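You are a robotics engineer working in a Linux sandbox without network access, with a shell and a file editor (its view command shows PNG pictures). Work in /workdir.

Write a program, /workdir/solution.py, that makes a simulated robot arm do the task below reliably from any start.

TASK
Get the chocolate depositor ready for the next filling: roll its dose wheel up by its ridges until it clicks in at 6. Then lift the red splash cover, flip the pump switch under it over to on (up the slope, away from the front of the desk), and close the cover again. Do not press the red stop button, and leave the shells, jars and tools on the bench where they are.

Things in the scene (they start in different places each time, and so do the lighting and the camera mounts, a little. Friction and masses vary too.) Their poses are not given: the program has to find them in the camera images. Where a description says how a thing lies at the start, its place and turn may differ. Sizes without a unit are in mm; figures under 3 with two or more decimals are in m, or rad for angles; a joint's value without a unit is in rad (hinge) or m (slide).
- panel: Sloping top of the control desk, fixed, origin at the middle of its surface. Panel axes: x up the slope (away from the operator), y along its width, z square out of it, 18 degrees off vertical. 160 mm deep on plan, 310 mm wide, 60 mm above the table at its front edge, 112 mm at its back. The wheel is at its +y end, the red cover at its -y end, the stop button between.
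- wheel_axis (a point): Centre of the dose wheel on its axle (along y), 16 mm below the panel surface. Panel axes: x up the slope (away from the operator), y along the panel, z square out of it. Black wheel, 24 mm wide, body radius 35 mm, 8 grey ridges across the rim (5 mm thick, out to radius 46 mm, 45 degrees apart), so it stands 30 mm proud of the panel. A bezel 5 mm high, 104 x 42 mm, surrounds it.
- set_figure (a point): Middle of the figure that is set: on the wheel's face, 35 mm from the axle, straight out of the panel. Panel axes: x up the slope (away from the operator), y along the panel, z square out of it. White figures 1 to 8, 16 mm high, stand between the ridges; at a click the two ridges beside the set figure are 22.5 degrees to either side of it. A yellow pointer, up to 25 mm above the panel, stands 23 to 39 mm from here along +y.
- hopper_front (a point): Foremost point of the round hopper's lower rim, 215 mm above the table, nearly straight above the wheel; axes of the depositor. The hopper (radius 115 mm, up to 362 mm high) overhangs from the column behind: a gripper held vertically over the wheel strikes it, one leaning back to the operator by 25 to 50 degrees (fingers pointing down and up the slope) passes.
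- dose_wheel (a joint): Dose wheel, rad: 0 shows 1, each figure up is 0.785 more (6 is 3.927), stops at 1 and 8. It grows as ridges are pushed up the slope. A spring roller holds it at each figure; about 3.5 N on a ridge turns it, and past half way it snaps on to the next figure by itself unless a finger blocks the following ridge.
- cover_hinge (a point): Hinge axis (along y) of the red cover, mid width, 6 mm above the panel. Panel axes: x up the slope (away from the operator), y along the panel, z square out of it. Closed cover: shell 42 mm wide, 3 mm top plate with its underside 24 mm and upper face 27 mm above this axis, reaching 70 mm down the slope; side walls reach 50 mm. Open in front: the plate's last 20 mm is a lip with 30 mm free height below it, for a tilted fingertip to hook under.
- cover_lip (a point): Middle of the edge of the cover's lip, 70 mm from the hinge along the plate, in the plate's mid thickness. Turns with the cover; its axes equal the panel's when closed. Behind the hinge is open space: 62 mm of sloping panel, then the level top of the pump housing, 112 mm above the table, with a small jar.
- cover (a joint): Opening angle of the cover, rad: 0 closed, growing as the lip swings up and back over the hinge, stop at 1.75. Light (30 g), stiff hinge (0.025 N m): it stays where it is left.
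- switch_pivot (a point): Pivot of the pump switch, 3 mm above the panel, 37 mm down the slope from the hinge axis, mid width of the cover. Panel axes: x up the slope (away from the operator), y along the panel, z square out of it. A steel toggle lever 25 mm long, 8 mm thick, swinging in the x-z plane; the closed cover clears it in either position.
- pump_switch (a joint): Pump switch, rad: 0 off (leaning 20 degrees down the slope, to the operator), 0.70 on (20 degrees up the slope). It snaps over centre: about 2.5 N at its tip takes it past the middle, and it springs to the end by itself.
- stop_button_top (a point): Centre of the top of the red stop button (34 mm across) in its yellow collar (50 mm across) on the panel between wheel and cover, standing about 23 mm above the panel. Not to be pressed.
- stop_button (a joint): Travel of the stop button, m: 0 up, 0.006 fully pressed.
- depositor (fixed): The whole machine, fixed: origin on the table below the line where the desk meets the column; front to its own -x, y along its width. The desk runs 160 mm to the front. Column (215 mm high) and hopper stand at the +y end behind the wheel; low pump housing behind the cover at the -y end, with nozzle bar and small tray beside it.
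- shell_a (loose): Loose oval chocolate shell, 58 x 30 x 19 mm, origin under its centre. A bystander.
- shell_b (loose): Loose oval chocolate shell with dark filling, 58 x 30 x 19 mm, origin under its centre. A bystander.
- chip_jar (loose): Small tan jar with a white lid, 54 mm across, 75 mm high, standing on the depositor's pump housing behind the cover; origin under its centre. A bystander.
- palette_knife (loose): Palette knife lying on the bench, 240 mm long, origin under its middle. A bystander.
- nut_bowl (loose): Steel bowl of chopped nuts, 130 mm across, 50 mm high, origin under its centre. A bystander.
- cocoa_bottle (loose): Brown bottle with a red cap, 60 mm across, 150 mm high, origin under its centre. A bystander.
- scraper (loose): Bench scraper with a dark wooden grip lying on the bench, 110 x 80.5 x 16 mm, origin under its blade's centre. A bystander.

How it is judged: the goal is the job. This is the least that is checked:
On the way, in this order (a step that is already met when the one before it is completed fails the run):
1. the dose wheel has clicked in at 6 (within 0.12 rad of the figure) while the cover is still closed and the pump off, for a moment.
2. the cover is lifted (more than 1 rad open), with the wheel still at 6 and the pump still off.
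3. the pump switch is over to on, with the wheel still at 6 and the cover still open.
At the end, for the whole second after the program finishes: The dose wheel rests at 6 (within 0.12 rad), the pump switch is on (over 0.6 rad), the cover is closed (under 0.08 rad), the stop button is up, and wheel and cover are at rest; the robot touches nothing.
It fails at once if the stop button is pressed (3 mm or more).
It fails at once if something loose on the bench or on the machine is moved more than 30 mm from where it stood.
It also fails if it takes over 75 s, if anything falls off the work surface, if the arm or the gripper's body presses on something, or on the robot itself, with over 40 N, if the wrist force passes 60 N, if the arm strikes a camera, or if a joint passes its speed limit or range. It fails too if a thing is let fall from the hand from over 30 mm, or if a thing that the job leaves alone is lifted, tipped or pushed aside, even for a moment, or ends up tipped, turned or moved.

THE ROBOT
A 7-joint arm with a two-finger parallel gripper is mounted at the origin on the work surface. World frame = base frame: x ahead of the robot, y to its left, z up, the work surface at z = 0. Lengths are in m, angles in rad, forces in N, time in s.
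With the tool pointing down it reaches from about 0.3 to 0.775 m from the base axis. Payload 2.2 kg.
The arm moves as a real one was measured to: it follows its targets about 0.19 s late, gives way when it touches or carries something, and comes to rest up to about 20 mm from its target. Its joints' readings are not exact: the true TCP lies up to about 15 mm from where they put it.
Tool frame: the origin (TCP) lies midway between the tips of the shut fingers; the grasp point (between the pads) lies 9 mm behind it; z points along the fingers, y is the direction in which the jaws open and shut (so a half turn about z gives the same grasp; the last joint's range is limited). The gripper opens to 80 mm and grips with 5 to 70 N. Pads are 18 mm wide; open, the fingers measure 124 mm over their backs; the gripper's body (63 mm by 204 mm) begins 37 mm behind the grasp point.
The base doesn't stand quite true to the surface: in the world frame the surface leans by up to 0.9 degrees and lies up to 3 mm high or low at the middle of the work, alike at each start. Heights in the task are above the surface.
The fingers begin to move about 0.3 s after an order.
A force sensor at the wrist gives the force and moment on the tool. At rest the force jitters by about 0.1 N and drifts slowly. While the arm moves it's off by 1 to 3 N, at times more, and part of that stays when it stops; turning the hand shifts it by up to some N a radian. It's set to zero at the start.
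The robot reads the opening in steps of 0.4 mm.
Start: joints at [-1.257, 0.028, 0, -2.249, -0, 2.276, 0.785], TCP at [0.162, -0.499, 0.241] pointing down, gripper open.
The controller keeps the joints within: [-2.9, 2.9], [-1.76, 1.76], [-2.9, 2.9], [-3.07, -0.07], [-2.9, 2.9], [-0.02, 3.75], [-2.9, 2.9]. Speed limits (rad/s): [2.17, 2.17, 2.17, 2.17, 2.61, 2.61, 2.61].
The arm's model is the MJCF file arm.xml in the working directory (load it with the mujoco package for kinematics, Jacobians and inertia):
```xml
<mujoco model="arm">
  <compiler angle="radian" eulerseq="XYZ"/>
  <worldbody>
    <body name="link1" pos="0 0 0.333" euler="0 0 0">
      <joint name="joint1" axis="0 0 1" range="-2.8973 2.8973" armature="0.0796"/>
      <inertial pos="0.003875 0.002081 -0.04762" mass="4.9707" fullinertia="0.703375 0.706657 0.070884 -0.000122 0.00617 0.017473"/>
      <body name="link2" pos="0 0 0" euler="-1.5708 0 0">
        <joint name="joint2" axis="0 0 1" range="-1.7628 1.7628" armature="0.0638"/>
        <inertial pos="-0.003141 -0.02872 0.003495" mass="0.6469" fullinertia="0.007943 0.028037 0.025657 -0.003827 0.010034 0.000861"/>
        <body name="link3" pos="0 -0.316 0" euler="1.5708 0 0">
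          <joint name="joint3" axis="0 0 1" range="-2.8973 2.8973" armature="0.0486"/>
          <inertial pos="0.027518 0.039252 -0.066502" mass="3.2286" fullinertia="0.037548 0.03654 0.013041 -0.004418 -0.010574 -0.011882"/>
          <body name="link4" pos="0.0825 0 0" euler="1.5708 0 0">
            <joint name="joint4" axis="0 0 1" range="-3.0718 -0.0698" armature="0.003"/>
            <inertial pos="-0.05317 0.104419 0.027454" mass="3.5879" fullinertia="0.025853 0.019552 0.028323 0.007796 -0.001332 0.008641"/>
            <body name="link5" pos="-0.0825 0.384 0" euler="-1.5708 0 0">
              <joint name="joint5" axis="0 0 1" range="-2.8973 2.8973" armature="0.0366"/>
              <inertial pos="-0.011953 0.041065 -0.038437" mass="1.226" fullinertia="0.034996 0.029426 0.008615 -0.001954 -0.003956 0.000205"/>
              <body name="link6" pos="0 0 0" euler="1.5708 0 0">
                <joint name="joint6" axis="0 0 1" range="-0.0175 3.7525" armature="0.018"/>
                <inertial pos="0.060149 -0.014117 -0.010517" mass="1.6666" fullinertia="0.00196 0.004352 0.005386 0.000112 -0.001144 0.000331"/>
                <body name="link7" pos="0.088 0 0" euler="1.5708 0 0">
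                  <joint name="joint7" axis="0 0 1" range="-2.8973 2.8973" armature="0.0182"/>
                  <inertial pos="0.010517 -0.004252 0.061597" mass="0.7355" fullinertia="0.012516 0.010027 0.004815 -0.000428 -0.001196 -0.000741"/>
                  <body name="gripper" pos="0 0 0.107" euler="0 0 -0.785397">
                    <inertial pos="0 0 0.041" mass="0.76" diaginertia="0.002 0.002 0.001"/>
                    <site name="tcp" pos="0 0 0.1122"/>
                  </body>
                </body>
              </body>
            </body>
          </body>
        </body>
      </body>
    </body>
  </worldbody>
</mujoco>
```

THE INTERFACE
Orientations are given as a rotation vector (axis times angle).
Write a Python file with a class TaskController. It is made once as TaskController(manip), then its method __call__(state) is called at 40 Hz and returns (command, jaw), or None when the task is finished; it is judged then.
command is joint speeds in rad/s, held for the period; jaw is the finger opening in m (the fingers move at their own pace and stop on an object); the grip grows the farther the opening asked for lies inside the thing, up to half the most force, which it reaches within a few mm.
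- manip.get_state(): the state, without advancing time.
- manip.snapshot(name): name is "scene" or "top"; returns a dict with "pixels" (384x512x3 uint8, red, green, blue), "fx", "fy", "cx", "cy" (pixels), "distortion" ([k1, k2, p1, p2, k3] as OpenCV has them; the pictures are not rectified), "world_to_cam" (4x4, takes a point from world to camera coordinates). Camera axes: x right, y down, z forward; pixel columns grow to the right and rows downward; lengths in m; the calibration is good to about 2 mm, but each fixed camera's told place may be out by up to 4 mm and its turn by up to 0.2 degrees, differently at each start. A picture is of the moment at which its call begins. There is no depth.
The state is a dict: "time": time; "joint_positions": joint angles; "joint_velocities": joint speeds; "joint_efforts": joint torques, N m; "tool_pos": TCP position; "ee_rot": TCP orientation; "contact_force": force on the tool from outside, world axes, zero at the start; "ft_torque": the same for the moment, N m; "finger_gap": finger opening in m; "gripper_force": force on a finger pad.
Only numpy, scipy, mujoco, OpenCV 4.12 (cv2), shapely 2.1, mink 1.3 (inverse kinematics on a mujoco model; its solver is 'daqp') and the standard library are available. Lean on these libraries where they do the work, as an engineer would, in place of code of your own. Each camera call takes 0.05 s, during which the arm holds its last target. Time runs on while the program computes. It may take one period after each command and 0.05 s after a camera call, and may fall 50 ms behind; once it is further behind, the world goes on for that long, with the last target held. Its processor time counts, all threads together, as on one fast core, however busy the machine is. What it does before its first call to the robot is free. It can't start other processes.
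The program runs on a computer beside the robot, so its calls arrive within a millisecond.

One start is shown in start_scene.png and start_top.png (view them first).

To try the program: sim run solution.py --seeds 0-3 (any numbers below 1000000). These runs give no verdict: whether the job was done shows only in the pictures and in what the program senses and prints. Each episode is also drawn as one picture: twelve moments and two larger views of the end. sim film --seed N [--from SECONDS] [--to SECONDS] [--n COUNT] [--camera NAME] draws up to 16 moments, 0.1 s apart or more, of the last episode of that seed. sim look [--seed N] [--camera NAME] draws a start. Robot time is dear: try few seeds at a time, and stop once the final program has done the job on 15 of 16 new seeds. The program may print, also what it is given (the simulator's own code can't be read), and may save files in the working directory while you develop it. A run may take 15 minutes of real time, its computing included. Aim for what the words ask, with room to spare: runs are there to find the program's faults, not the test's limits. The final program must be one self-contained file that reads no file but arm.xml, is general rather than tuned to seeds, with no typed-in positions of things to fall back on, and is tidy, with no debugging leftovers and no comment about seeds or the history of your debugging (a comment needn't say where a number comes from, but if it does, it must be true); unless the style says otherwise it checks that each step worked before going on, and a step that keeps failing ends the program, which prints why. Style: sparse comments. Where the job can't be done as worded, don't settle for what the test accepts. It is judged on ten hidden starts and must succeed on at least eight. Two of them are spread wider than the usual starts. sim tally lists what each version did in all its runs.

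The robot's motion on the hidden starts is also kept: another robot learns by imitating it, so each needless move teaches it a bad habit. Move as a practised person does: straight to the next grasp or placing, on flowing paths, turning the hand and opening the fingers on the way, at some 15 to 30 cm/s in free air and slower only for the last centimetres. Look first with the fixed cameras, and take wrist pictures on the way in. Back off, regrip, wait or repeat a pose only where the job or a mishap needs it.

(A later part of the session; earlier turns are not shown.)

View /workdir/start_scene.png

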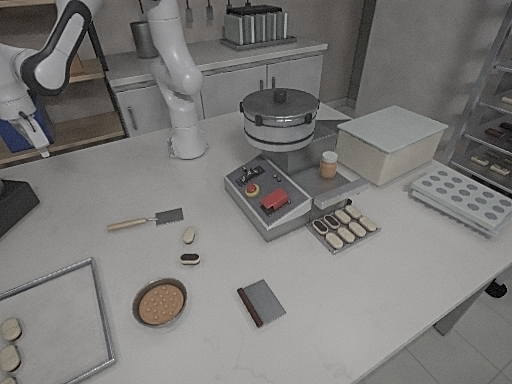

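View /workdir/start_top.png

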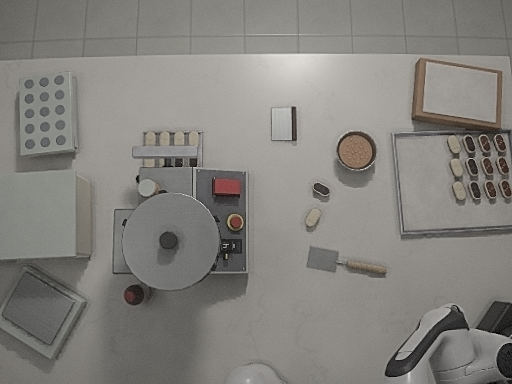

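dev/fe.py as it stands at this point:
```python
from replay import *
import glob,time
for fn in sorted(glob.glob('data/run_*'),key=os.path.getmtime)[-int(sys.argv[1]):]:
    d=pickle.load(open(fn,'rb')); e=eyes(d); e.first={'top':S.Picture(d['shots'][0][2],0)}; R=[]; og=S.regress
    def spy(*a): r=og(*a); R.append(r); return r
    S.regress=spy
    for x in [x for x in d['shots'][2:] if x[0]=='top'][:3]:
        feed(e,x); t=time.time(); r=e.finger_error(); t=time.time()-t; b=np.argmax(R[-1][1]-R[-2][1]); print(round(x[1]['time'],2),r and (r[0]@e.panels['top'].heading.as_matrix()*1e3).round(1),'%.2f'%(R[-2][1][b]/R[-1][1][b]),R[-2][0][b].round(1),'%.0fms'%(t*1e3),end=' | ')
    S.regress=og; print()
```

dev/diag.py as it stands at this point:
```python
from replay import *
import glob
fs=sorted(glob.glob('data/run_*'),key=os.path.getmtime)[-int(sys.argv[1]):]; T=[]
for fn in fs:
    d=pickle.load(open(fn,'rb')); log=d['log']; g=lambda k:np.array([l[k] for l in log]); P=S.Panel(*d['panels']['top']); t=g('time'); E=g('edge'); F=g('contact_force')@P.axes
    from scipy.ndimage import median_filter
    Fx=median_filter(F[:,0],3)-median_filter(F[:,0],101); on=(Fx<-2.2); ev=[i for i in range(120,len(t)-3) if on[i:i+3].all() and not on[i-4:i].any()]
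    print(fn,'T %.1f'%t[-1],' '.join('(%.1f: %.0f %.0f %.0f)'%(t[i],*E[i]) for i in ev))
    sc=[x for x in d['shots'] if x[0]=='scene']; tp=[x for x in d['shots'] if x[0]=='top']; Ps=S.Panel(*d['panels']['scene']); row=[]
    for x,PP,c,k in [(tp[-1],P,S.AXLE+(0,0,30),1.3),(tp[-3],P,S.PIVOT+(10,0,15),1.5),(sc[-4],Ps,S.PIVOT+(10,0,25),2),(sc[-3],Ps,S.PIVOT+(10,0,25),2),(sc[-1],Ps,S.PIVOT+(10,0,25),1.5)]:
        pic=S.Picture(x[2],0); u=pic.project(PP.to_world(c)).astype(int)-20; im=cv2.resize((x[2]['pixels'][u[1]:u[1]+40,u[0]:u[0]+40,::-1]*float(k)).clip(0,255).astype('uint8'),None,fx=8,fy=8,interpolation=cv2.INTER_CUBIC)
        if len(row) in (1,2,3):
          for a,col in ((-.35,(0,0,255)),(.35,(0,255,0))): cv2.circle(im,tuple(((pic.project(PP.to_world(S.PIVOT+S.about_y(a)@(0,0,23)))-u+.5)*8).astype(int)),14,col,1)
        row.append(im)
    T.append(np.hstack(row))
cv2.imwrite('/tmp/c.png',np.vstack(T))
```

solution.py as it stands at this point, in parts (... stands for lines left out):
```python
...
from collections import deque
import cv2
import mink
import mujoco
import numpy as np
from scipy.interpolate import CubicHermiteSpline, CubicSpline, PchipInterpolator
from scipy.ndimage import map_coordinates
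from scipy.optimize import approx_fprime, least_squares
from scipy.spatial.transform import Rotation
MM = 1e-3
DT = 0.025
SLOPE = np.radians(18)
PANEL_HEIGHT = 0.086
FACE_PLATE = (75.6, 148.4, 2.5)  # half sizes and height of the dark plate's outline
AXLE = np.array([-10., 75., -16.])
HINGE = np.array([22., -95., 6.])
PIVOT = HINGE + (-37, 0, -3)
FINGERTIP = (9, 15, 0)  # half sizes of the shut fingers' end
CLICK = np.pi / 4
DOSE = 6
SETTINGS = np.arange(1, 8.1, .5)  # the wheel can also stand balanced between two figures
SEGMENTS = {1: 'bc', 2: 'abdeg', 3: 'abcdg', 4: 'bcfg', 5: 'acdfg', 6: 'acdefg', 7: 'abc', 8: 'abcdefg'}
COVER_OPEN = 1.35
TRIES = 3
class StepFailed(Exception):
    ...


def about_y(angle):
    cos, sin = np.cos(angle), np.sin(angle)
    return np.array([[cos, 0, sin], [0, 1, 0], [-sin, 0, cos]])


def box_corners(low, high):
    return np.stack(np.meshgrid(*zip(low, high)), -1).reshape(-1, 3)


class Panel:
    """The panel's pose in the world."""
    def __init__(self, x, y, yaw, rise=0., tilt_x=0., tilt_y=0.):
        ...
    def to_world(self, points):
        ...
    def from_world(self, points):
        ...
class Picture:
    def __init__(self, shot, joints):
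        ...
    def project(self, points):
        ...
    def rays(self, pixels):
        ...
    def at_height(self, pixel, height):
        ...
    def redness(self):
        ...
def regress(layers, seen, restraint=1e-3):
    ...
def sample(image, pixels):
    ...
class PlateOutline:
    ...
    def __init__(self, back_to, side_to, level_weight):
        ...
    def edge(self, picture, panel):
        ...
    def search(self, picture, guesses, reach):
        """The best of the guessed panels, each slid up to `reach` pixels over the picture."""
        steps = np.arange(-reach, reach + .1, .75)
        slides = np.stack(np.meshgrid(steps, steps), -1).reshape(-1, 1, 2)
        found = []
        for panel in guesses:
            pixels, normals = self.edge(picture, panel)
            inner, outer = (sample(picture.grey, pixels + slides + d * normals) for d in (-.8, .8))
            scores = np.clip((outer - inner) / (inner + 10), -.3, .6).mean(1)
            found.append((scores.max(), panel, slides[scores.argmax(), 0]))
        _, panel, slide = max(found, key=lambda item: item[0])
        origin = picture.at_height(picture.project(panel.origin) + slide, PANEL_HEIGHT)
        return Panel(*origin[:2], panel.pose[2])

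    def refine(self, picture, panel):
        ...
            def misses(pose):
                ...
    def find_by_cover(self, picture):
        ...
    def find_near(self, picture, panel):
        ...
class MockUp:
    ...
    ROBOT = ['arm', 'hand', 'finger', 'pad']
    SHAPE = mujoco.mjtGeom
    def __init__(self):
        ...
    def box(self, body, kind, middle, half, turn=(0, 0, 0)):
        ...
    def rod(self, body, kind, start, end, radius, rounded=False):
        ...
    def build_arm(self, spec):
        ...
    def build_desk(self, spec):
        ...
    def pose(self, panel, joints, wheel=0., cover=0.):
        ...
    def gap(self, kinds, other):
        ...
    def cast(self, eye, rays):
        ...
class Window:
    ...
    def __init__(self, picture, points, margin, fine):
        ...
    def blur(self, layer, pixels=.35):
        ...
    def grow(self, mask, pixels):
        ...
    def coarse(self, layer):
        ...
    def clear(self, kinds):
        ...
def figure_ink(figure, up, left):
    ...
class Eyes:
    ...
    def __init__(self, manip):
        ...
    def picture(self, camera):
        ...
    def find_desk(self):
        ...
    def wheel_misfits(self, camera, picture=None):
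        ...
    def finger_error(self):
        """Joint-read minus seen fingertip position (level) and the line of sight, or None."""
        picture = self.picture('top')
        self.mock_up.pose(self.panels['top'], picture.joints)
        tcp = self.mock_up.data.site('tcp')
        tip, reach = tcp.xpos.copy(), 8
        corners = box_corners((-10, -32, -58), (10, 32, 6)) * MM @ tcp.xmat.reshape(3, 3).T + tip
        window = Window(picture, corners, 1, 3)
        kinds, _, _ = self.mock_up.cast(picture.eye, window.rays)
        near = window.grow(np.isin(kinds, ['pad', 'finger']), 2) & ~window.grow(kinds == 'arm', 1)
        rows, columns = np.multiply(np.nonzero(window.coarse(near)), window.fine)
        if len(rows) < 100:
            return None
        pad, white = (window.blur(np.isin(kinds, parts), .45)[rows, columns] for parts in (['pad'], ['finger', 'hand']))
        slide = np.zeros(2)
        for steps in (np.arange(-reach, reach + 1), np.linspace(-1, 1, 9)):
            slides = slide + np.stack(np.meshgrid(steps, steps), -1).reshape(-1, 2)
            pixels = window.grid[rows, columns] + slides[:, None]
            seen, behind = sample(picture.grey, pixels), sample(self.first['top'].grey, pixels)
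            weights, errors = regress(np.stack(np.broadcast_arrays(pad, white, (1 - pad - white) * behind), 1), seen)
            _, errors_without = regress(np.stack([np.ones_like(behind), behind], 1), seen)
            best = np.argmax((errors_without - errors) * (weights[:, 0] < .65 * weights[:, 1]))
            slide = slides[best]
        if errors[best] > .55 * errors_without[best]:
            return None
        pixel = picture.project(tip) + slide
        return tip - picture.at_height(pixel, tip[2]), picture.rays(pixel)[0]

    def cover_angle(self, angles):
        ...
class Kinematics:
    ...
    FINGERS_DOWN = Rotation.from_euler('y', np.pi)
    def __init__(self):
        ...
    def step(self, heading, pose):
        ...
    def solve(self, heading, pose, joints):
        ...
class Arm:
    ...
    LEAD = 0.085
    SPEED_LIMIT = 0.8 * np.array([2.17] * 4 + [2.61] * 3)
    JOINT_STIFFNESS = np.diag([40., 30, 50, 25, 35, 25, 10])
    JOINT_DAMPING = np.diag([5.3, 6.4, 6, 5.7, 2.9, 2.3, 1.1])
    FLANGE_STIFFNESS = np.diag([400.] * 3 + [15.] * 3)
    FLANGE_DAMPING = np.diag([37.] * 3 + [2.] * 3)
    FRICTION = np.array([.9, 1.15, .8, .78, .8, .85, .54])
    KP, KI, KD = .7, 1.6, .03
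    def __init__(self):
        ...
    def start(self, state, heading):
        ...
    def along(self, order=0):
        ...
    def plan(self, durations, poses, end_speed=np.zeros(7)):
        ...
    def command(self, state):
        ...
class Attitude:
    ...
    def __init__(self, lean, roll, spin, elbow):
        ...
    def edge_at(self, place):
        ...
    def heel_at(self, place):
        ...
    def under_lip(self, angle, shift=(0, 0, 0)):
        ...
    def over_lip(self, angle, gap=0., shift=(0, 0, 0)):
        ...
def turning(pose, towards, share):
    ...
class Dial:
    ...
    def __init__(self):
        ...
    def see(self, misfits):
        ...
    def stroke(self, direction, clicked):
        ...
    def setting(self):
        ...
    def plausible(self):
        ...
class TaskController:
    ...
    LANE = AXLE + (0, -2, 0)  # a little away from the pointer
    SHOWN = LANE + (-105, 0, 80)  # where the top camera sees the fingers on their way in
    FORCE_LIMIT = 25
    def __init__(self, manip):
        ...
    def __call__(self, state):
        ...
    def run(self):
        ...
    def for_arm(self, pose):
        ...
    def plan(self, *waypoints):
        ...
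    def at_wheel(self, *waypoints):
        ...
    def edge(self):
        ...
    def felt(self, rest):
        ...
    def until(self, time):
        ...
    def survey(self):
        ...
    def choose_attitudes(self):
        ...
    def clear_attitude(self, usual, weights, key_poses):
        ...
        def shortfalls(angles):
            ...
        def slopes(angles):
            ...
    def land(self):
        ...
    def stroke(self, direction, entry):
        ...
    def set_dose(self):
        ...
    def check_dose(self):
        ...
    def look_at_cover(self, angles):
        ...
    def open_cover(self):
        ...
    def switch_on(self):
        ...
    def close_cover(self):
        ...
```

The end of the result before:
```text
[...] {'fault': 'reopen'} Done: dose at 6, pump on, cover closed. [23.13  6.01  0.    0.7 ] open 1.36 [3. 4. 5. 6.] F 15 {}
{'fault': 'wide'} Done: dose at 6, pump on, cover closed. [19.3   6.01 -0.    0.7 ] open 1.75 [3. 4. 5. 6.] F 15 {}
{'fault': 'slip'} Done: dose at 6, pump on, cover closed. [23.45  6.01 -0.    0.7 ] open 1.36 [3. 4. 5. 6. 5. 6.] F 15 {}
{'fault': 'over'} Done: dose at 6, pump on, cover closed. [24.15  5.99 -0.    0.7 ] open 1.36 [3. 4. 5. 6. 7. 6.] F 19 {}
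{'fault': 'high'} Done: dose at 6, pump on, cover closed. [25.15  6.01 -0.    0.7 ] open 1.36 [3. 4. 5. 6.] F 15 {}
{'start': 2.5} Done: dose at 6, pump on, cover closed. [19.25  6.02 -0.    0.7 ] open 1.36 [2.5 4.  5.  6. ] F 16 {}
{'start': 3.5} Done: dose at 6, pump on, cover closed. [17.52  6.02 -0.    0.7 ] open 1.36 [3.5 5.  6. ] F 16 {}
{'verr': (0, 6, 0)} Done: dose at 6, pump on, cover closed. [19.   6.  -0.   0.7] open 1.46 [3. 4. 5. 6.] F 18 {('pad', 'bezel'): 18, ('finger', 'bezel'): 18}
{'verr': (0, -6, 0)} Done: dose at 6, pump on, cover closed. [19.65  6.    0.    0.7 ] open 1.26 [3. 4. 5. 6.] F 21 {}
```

```bash
cd /workdir; python - <<'E'
s=open('solution.py').read()
a=s.index("        rows, columns = np.multiply(np.nonzero(window.coarse(near))"); b=s.index("        return tip - picture.at_height")
s=s[:a]+'''        spots = np.argwhere(window.coarse(near))[:, ::-1] * window.fine
        if len(spots) < 100:
            return None
        layers = [window.blur(np.isin(kinds, parts), .45) for parts in (['pad'], ['finger', 'hand'])]
        pixels = window.grid[spots[:, 1], spots[:, 0]]

        def best_fit(whole, part):
            """Moves the fingers by whole plus part pixels over the first picture as their background."""
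            seen, behind = (sample(view.grey, pixels + whole[:, None]) for view in (picture, self.first['top']))
            pad, white = (sample(layer, spots - window.fine * part[:, None]) for layer in layers)
            weights, errors = regress(np.stack(np.broadcast_arrays(pad, white, (1 - pad - white) * behind), 1), seen)
            _, unexplained = regress(np.stack([np.ones_like(behind), behind], 1), seen)
            best = np.argmax((unexplained - errors) * (weights[:, 0] < .65 * weights[:, 1]))
            return (whole + part)[[best]], (errors / unexplained)[best]

        slide, _ = best_fit(square(np.arange(-8, 9)), np.zeros((1, 2)))
        slide, misfit = best_fit(slide, square(np.linspace(-.8, .8, 9)))
        if misfit > .55:
            return None
        pixel = picture.project(tip) + slide
'''+s[b:]
s=s.replace("tip, reach = tcp.xpos.copy(), 8","tip = tcp.xpos.copy()")
s=s.replace('''def box_corners''','''def square(steps):
    return np.stack(np.meshgrid(steps, steps), -1).reshape(-1, 2)


def box_corners''').replace('''        steps = np.arange(-reach, reach + .1, .75)
        slides = np.stack(np.meshgrid(steps, steps), -1).reshape(-1, 1, 2)
''','''        slides = square(np.arange(-reach, reach + .1, .75))[:, None]
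''')
open('solution.py','w').write(s)
E
cd dev; sed -i "s/R\[-1\]\[1\]\[b\]/R[-1][1][0]/" fe.py; python fe.py 5; cd ..; cat solution.py dev/wrap.py > dev/try.py; sim run dev/try.py --seeds 4; sim run dev/try.py --seeds 80;  sim run dev/try.py --seeds 11; sim run dev/try.py --seeds 118; cd dev; python diag.py 4
```

View /tmp/c.png

```text
2.98 [-2.3  0.1 -0. ] 0.14 [ 50.2 173.6   1. ] 26ms | 10.28 [-0.7  0.4 -0. ] 0.18 [ 37.6 148.9   0.8] 33ms | 14.07 [0.4 0.7 0. ] 0.20 [25.7 99.6  0.4] 24ms | 
2.58 [-2.8 -3.1 -0. ] 0.18 [ 29.7 108.8   0.6] 19ms | 8.47 [-1.7 -3.3  0. ] 0.25 [24.  89.5  0.7] 19ms | 11.6 [-1.7 -3.9  0. ] 0.24 [ 40.  144.2   0.4] 18ms | 
2.83 [ 0.4 -4.5  0. ] 0.14 [ 53.3 121.9   1. ] 18ms | 3.02 [ 1.  -4.6  0. ] 0.14 [ 50.9 126.8   0.9] 17ms | 9.15 [ 1.  -5.2  0. ] 0.10 [ 50.  136.8   0.9] 21ms | 
2.73 [ 0.9 -1.4  0. ] 0.12 [ 54.4 153.4   1. ] 21ms | 10.47 [ 0.2 -1.9 -0. ] 0.24 [ 53.8 155.7   0.9] 18ms | 13.6 [ 0.6 -2.6  0. ] 0.30 [ 50.1 156.4   0.7] 18ms | 
2.6 [ 1.8 -6.1 -0. ] 0.25 [ 48.6 137.7   0.8] 18ms | 10.18 [ 2.4 -5.9  0. ] 0.27 [ 44.  127.8   0.8] 27ms | 13.3 [ 4.4 -6.2  0. ] 0.23 [ 28.3 116.1   0.4] 18ms | 
seed 4: ran (20.77 s)
  peaks (forces smoothed over 0.04 s; joint_speed as a share of its limit): {'wrist_N': 11.67, 'joint_speed': 0.29}
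  printed:
    0.12 wheel_misfits 26ms [41 55 37 55  0 60 42 55 30 55 37 55 39 55 38]
    0.15 wheel_misfits 23ms [11 41 10 38  0 39 13 40 12 39  9 35 11 40 13]
    2.65 finger_error 40ms [ 5.7 -1.7  0. ]
    10.43 wheel_misfits 56ms [32 61 20 57 19 60 23 59  6 58  0 55 30 60 15]
    10.53 wheel_misfits 57ms [78 86 46 86 46 86 63 86 33 86  0 86 78 86  8]
    13.70 cover_angle 86ms 1.2499999999999998
    19.38 cover_angle 68ms 0.0
    Done: dose at 6, pump on, cover closed.
    error [ 5.7 -1.7 -0.4] panel [ 0.511  0.028  1.108 -0.     0.     0.   ] att [[-50, 0, 0, 0], [-48, 0, 5, 0], [-46, 0, 5, 0], [-46, 0, 26, 0]]
    data/run_0.5113_0.0282.pkl
seed 4 drawn, picture: /workdir/pics/film_23_4.png
1 run
seed 80: ran (19.16 s, 0.06 s of it while the program computed)
  peaks (forces smoothed over 0.04 s; joint_speed as a share of its limit): {'wrist_N': 8.95, 'joint_speed': 0.31}
  printed:
    0.18 wheel_misfits 17ms [0 0 0 0 0 0 0 0 0 0 0 0 0 0 0]
    0.21 wheel_misfits 46ms [ 72 119  81 119  87 122   0 120  72 120  92 122  76 120  99]
    2.93 finger_error 46ms [ 1.9 -5.2 -0. ]
    8.93 wheel_misfits 38ms [106 111  83 110  88 115  95 111  87 110   0 114 100 112  54]
    9.03 wheel_misfits 17ms [0 0 0 0 0 0 0 0 0 0 0 0 0 0 0]
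    12.21 cover_angle 84ms 1.3249999999999997
    17.76 cover_angle 61ms 0.0
    Done: dose at 6, pump on, cover closed.
    error [ 1.6 -5.1  1.9] panel [ 0.576  0.031  2.017  0.    -0.    -0.   ] att [[-50, 0, 0, 0], [-48, -2, 5, 3], [-46, 0, 5, 3], [-46, 0, 26, 3]]
    data/run_0.5764_0.0313.pkl
seed 80 drawn, picture: /workdir/pics/film_24_80.png
1 run
seed 11: ran (20.95 s)
  peaks (forces smoothed over 0.04 s; joint_speed as a share of its limit): {'wrist_N': 12.17, 'joint_speed': 0.35}
  printed:
    0.12 wheel_misfits 25ms [ 87 107  62 100   0 101  76 107  51 100  67 102  71 107  58]
    0.15 wheel_misfits 21ms [21 54 14 54  0 55 12 54  7 52  4 53 20 54 11]
    2.98 finger_error 29ms [7.4 2.3 0. ]
    10.70 wheel_misfits 40ms [17 33  6 33  6 34 13 33  9 33  0 31 19 33  6]
    10.80 wheel_misfits 33ms [55 58 24 50 23 52 43 58  8 52  0 52 47 58 14]
    13.97 cover_angle 64ms 1.4749999999999996
    19.55 cover_angle 87ms 0.0
    Done: dose at 6, pump on, cover closed.
    error [7.4 2.2 0.9] panel [ 0.487  0.148  1.148 -0.     0.     0.   ] att [[-50, 0, 0, 0], [-48, 0, 5, 0], [-46, 0, 5, 0], [-46, 0, 26, 0]]
    data/run_0.4868_0.1478.pkl
seed 11 drawn, picture: /workdir/pics/film_25_11.png
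1 run
seed 118: ran (19.05 s)
  peaks (forces smoothed over 0.04 s; joint_speed as a share of its limit): {'wrist_N': 12.28, 'joint_speed': 0.29}
  printed:
    0.12 wheel_misfits 38ms [14 51 35 51 35 53  0 51 22 51 44 51 17 51 44]
    0.15 wheel_misfits 37ms [ 0 40 20 39  9 39  1 40 15 39 12 39  6 38 16]
    2.70 finger_error 29ms [ 5.  -1.9  0. ]
    8.75 wheel_misfits 30ms [ 4 18  7 14  4 13  3 15  5 13  0 13  2 14  5]
    8.85 wheel_misfits 30ms [47 48 22 49 28 50 37 48 16 48  0 50 46 49  7]
    12.03 cover_angle 79ms 1.3249999999999997
    17.65 cover_angle 85ms 0.0
    Done: dose at 6, pump on, cover closed.
    error [ 5.  -1.9  0.2] panel [ 0.515  0.043  1.135 -0.     0.     0.   ] att [[-50, 0, 0, 0], [-48, 0, 5, 0], [-46, 0, 5, 0], [-46, 0, 26, 0]]
    data/run_0.5151_0.0426.pkl
seed 118 drawn, picture: /workdir/pics/film_26_118.png
1 run
data/run_0.5113_0.0282.pkl T 19.2 (5.2: -25 73 21) (7.0: -24 73 20) (8.6: -25 73 20) (14.7: -21 -95 19)
data/run_0.5764_0.0313.pkl T 17.6 (5.3: -27 72 19) (7.0: -27 73 19) (13.1: -24 -95 21) (13.5: -11 -95 23)
data/run_0.4868_0.1478.pkl T 19.4 (5.5: -26 73 19) (7.1: -27 73 19) (8.8: -27 73 19) (14.8: -24 -95 19)
data/run_0.5151_0.0426.pkl T 17.5 (5.2: -26 73 20) (6.8: -26 73 19) (12.9: -22 -95 19)
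```

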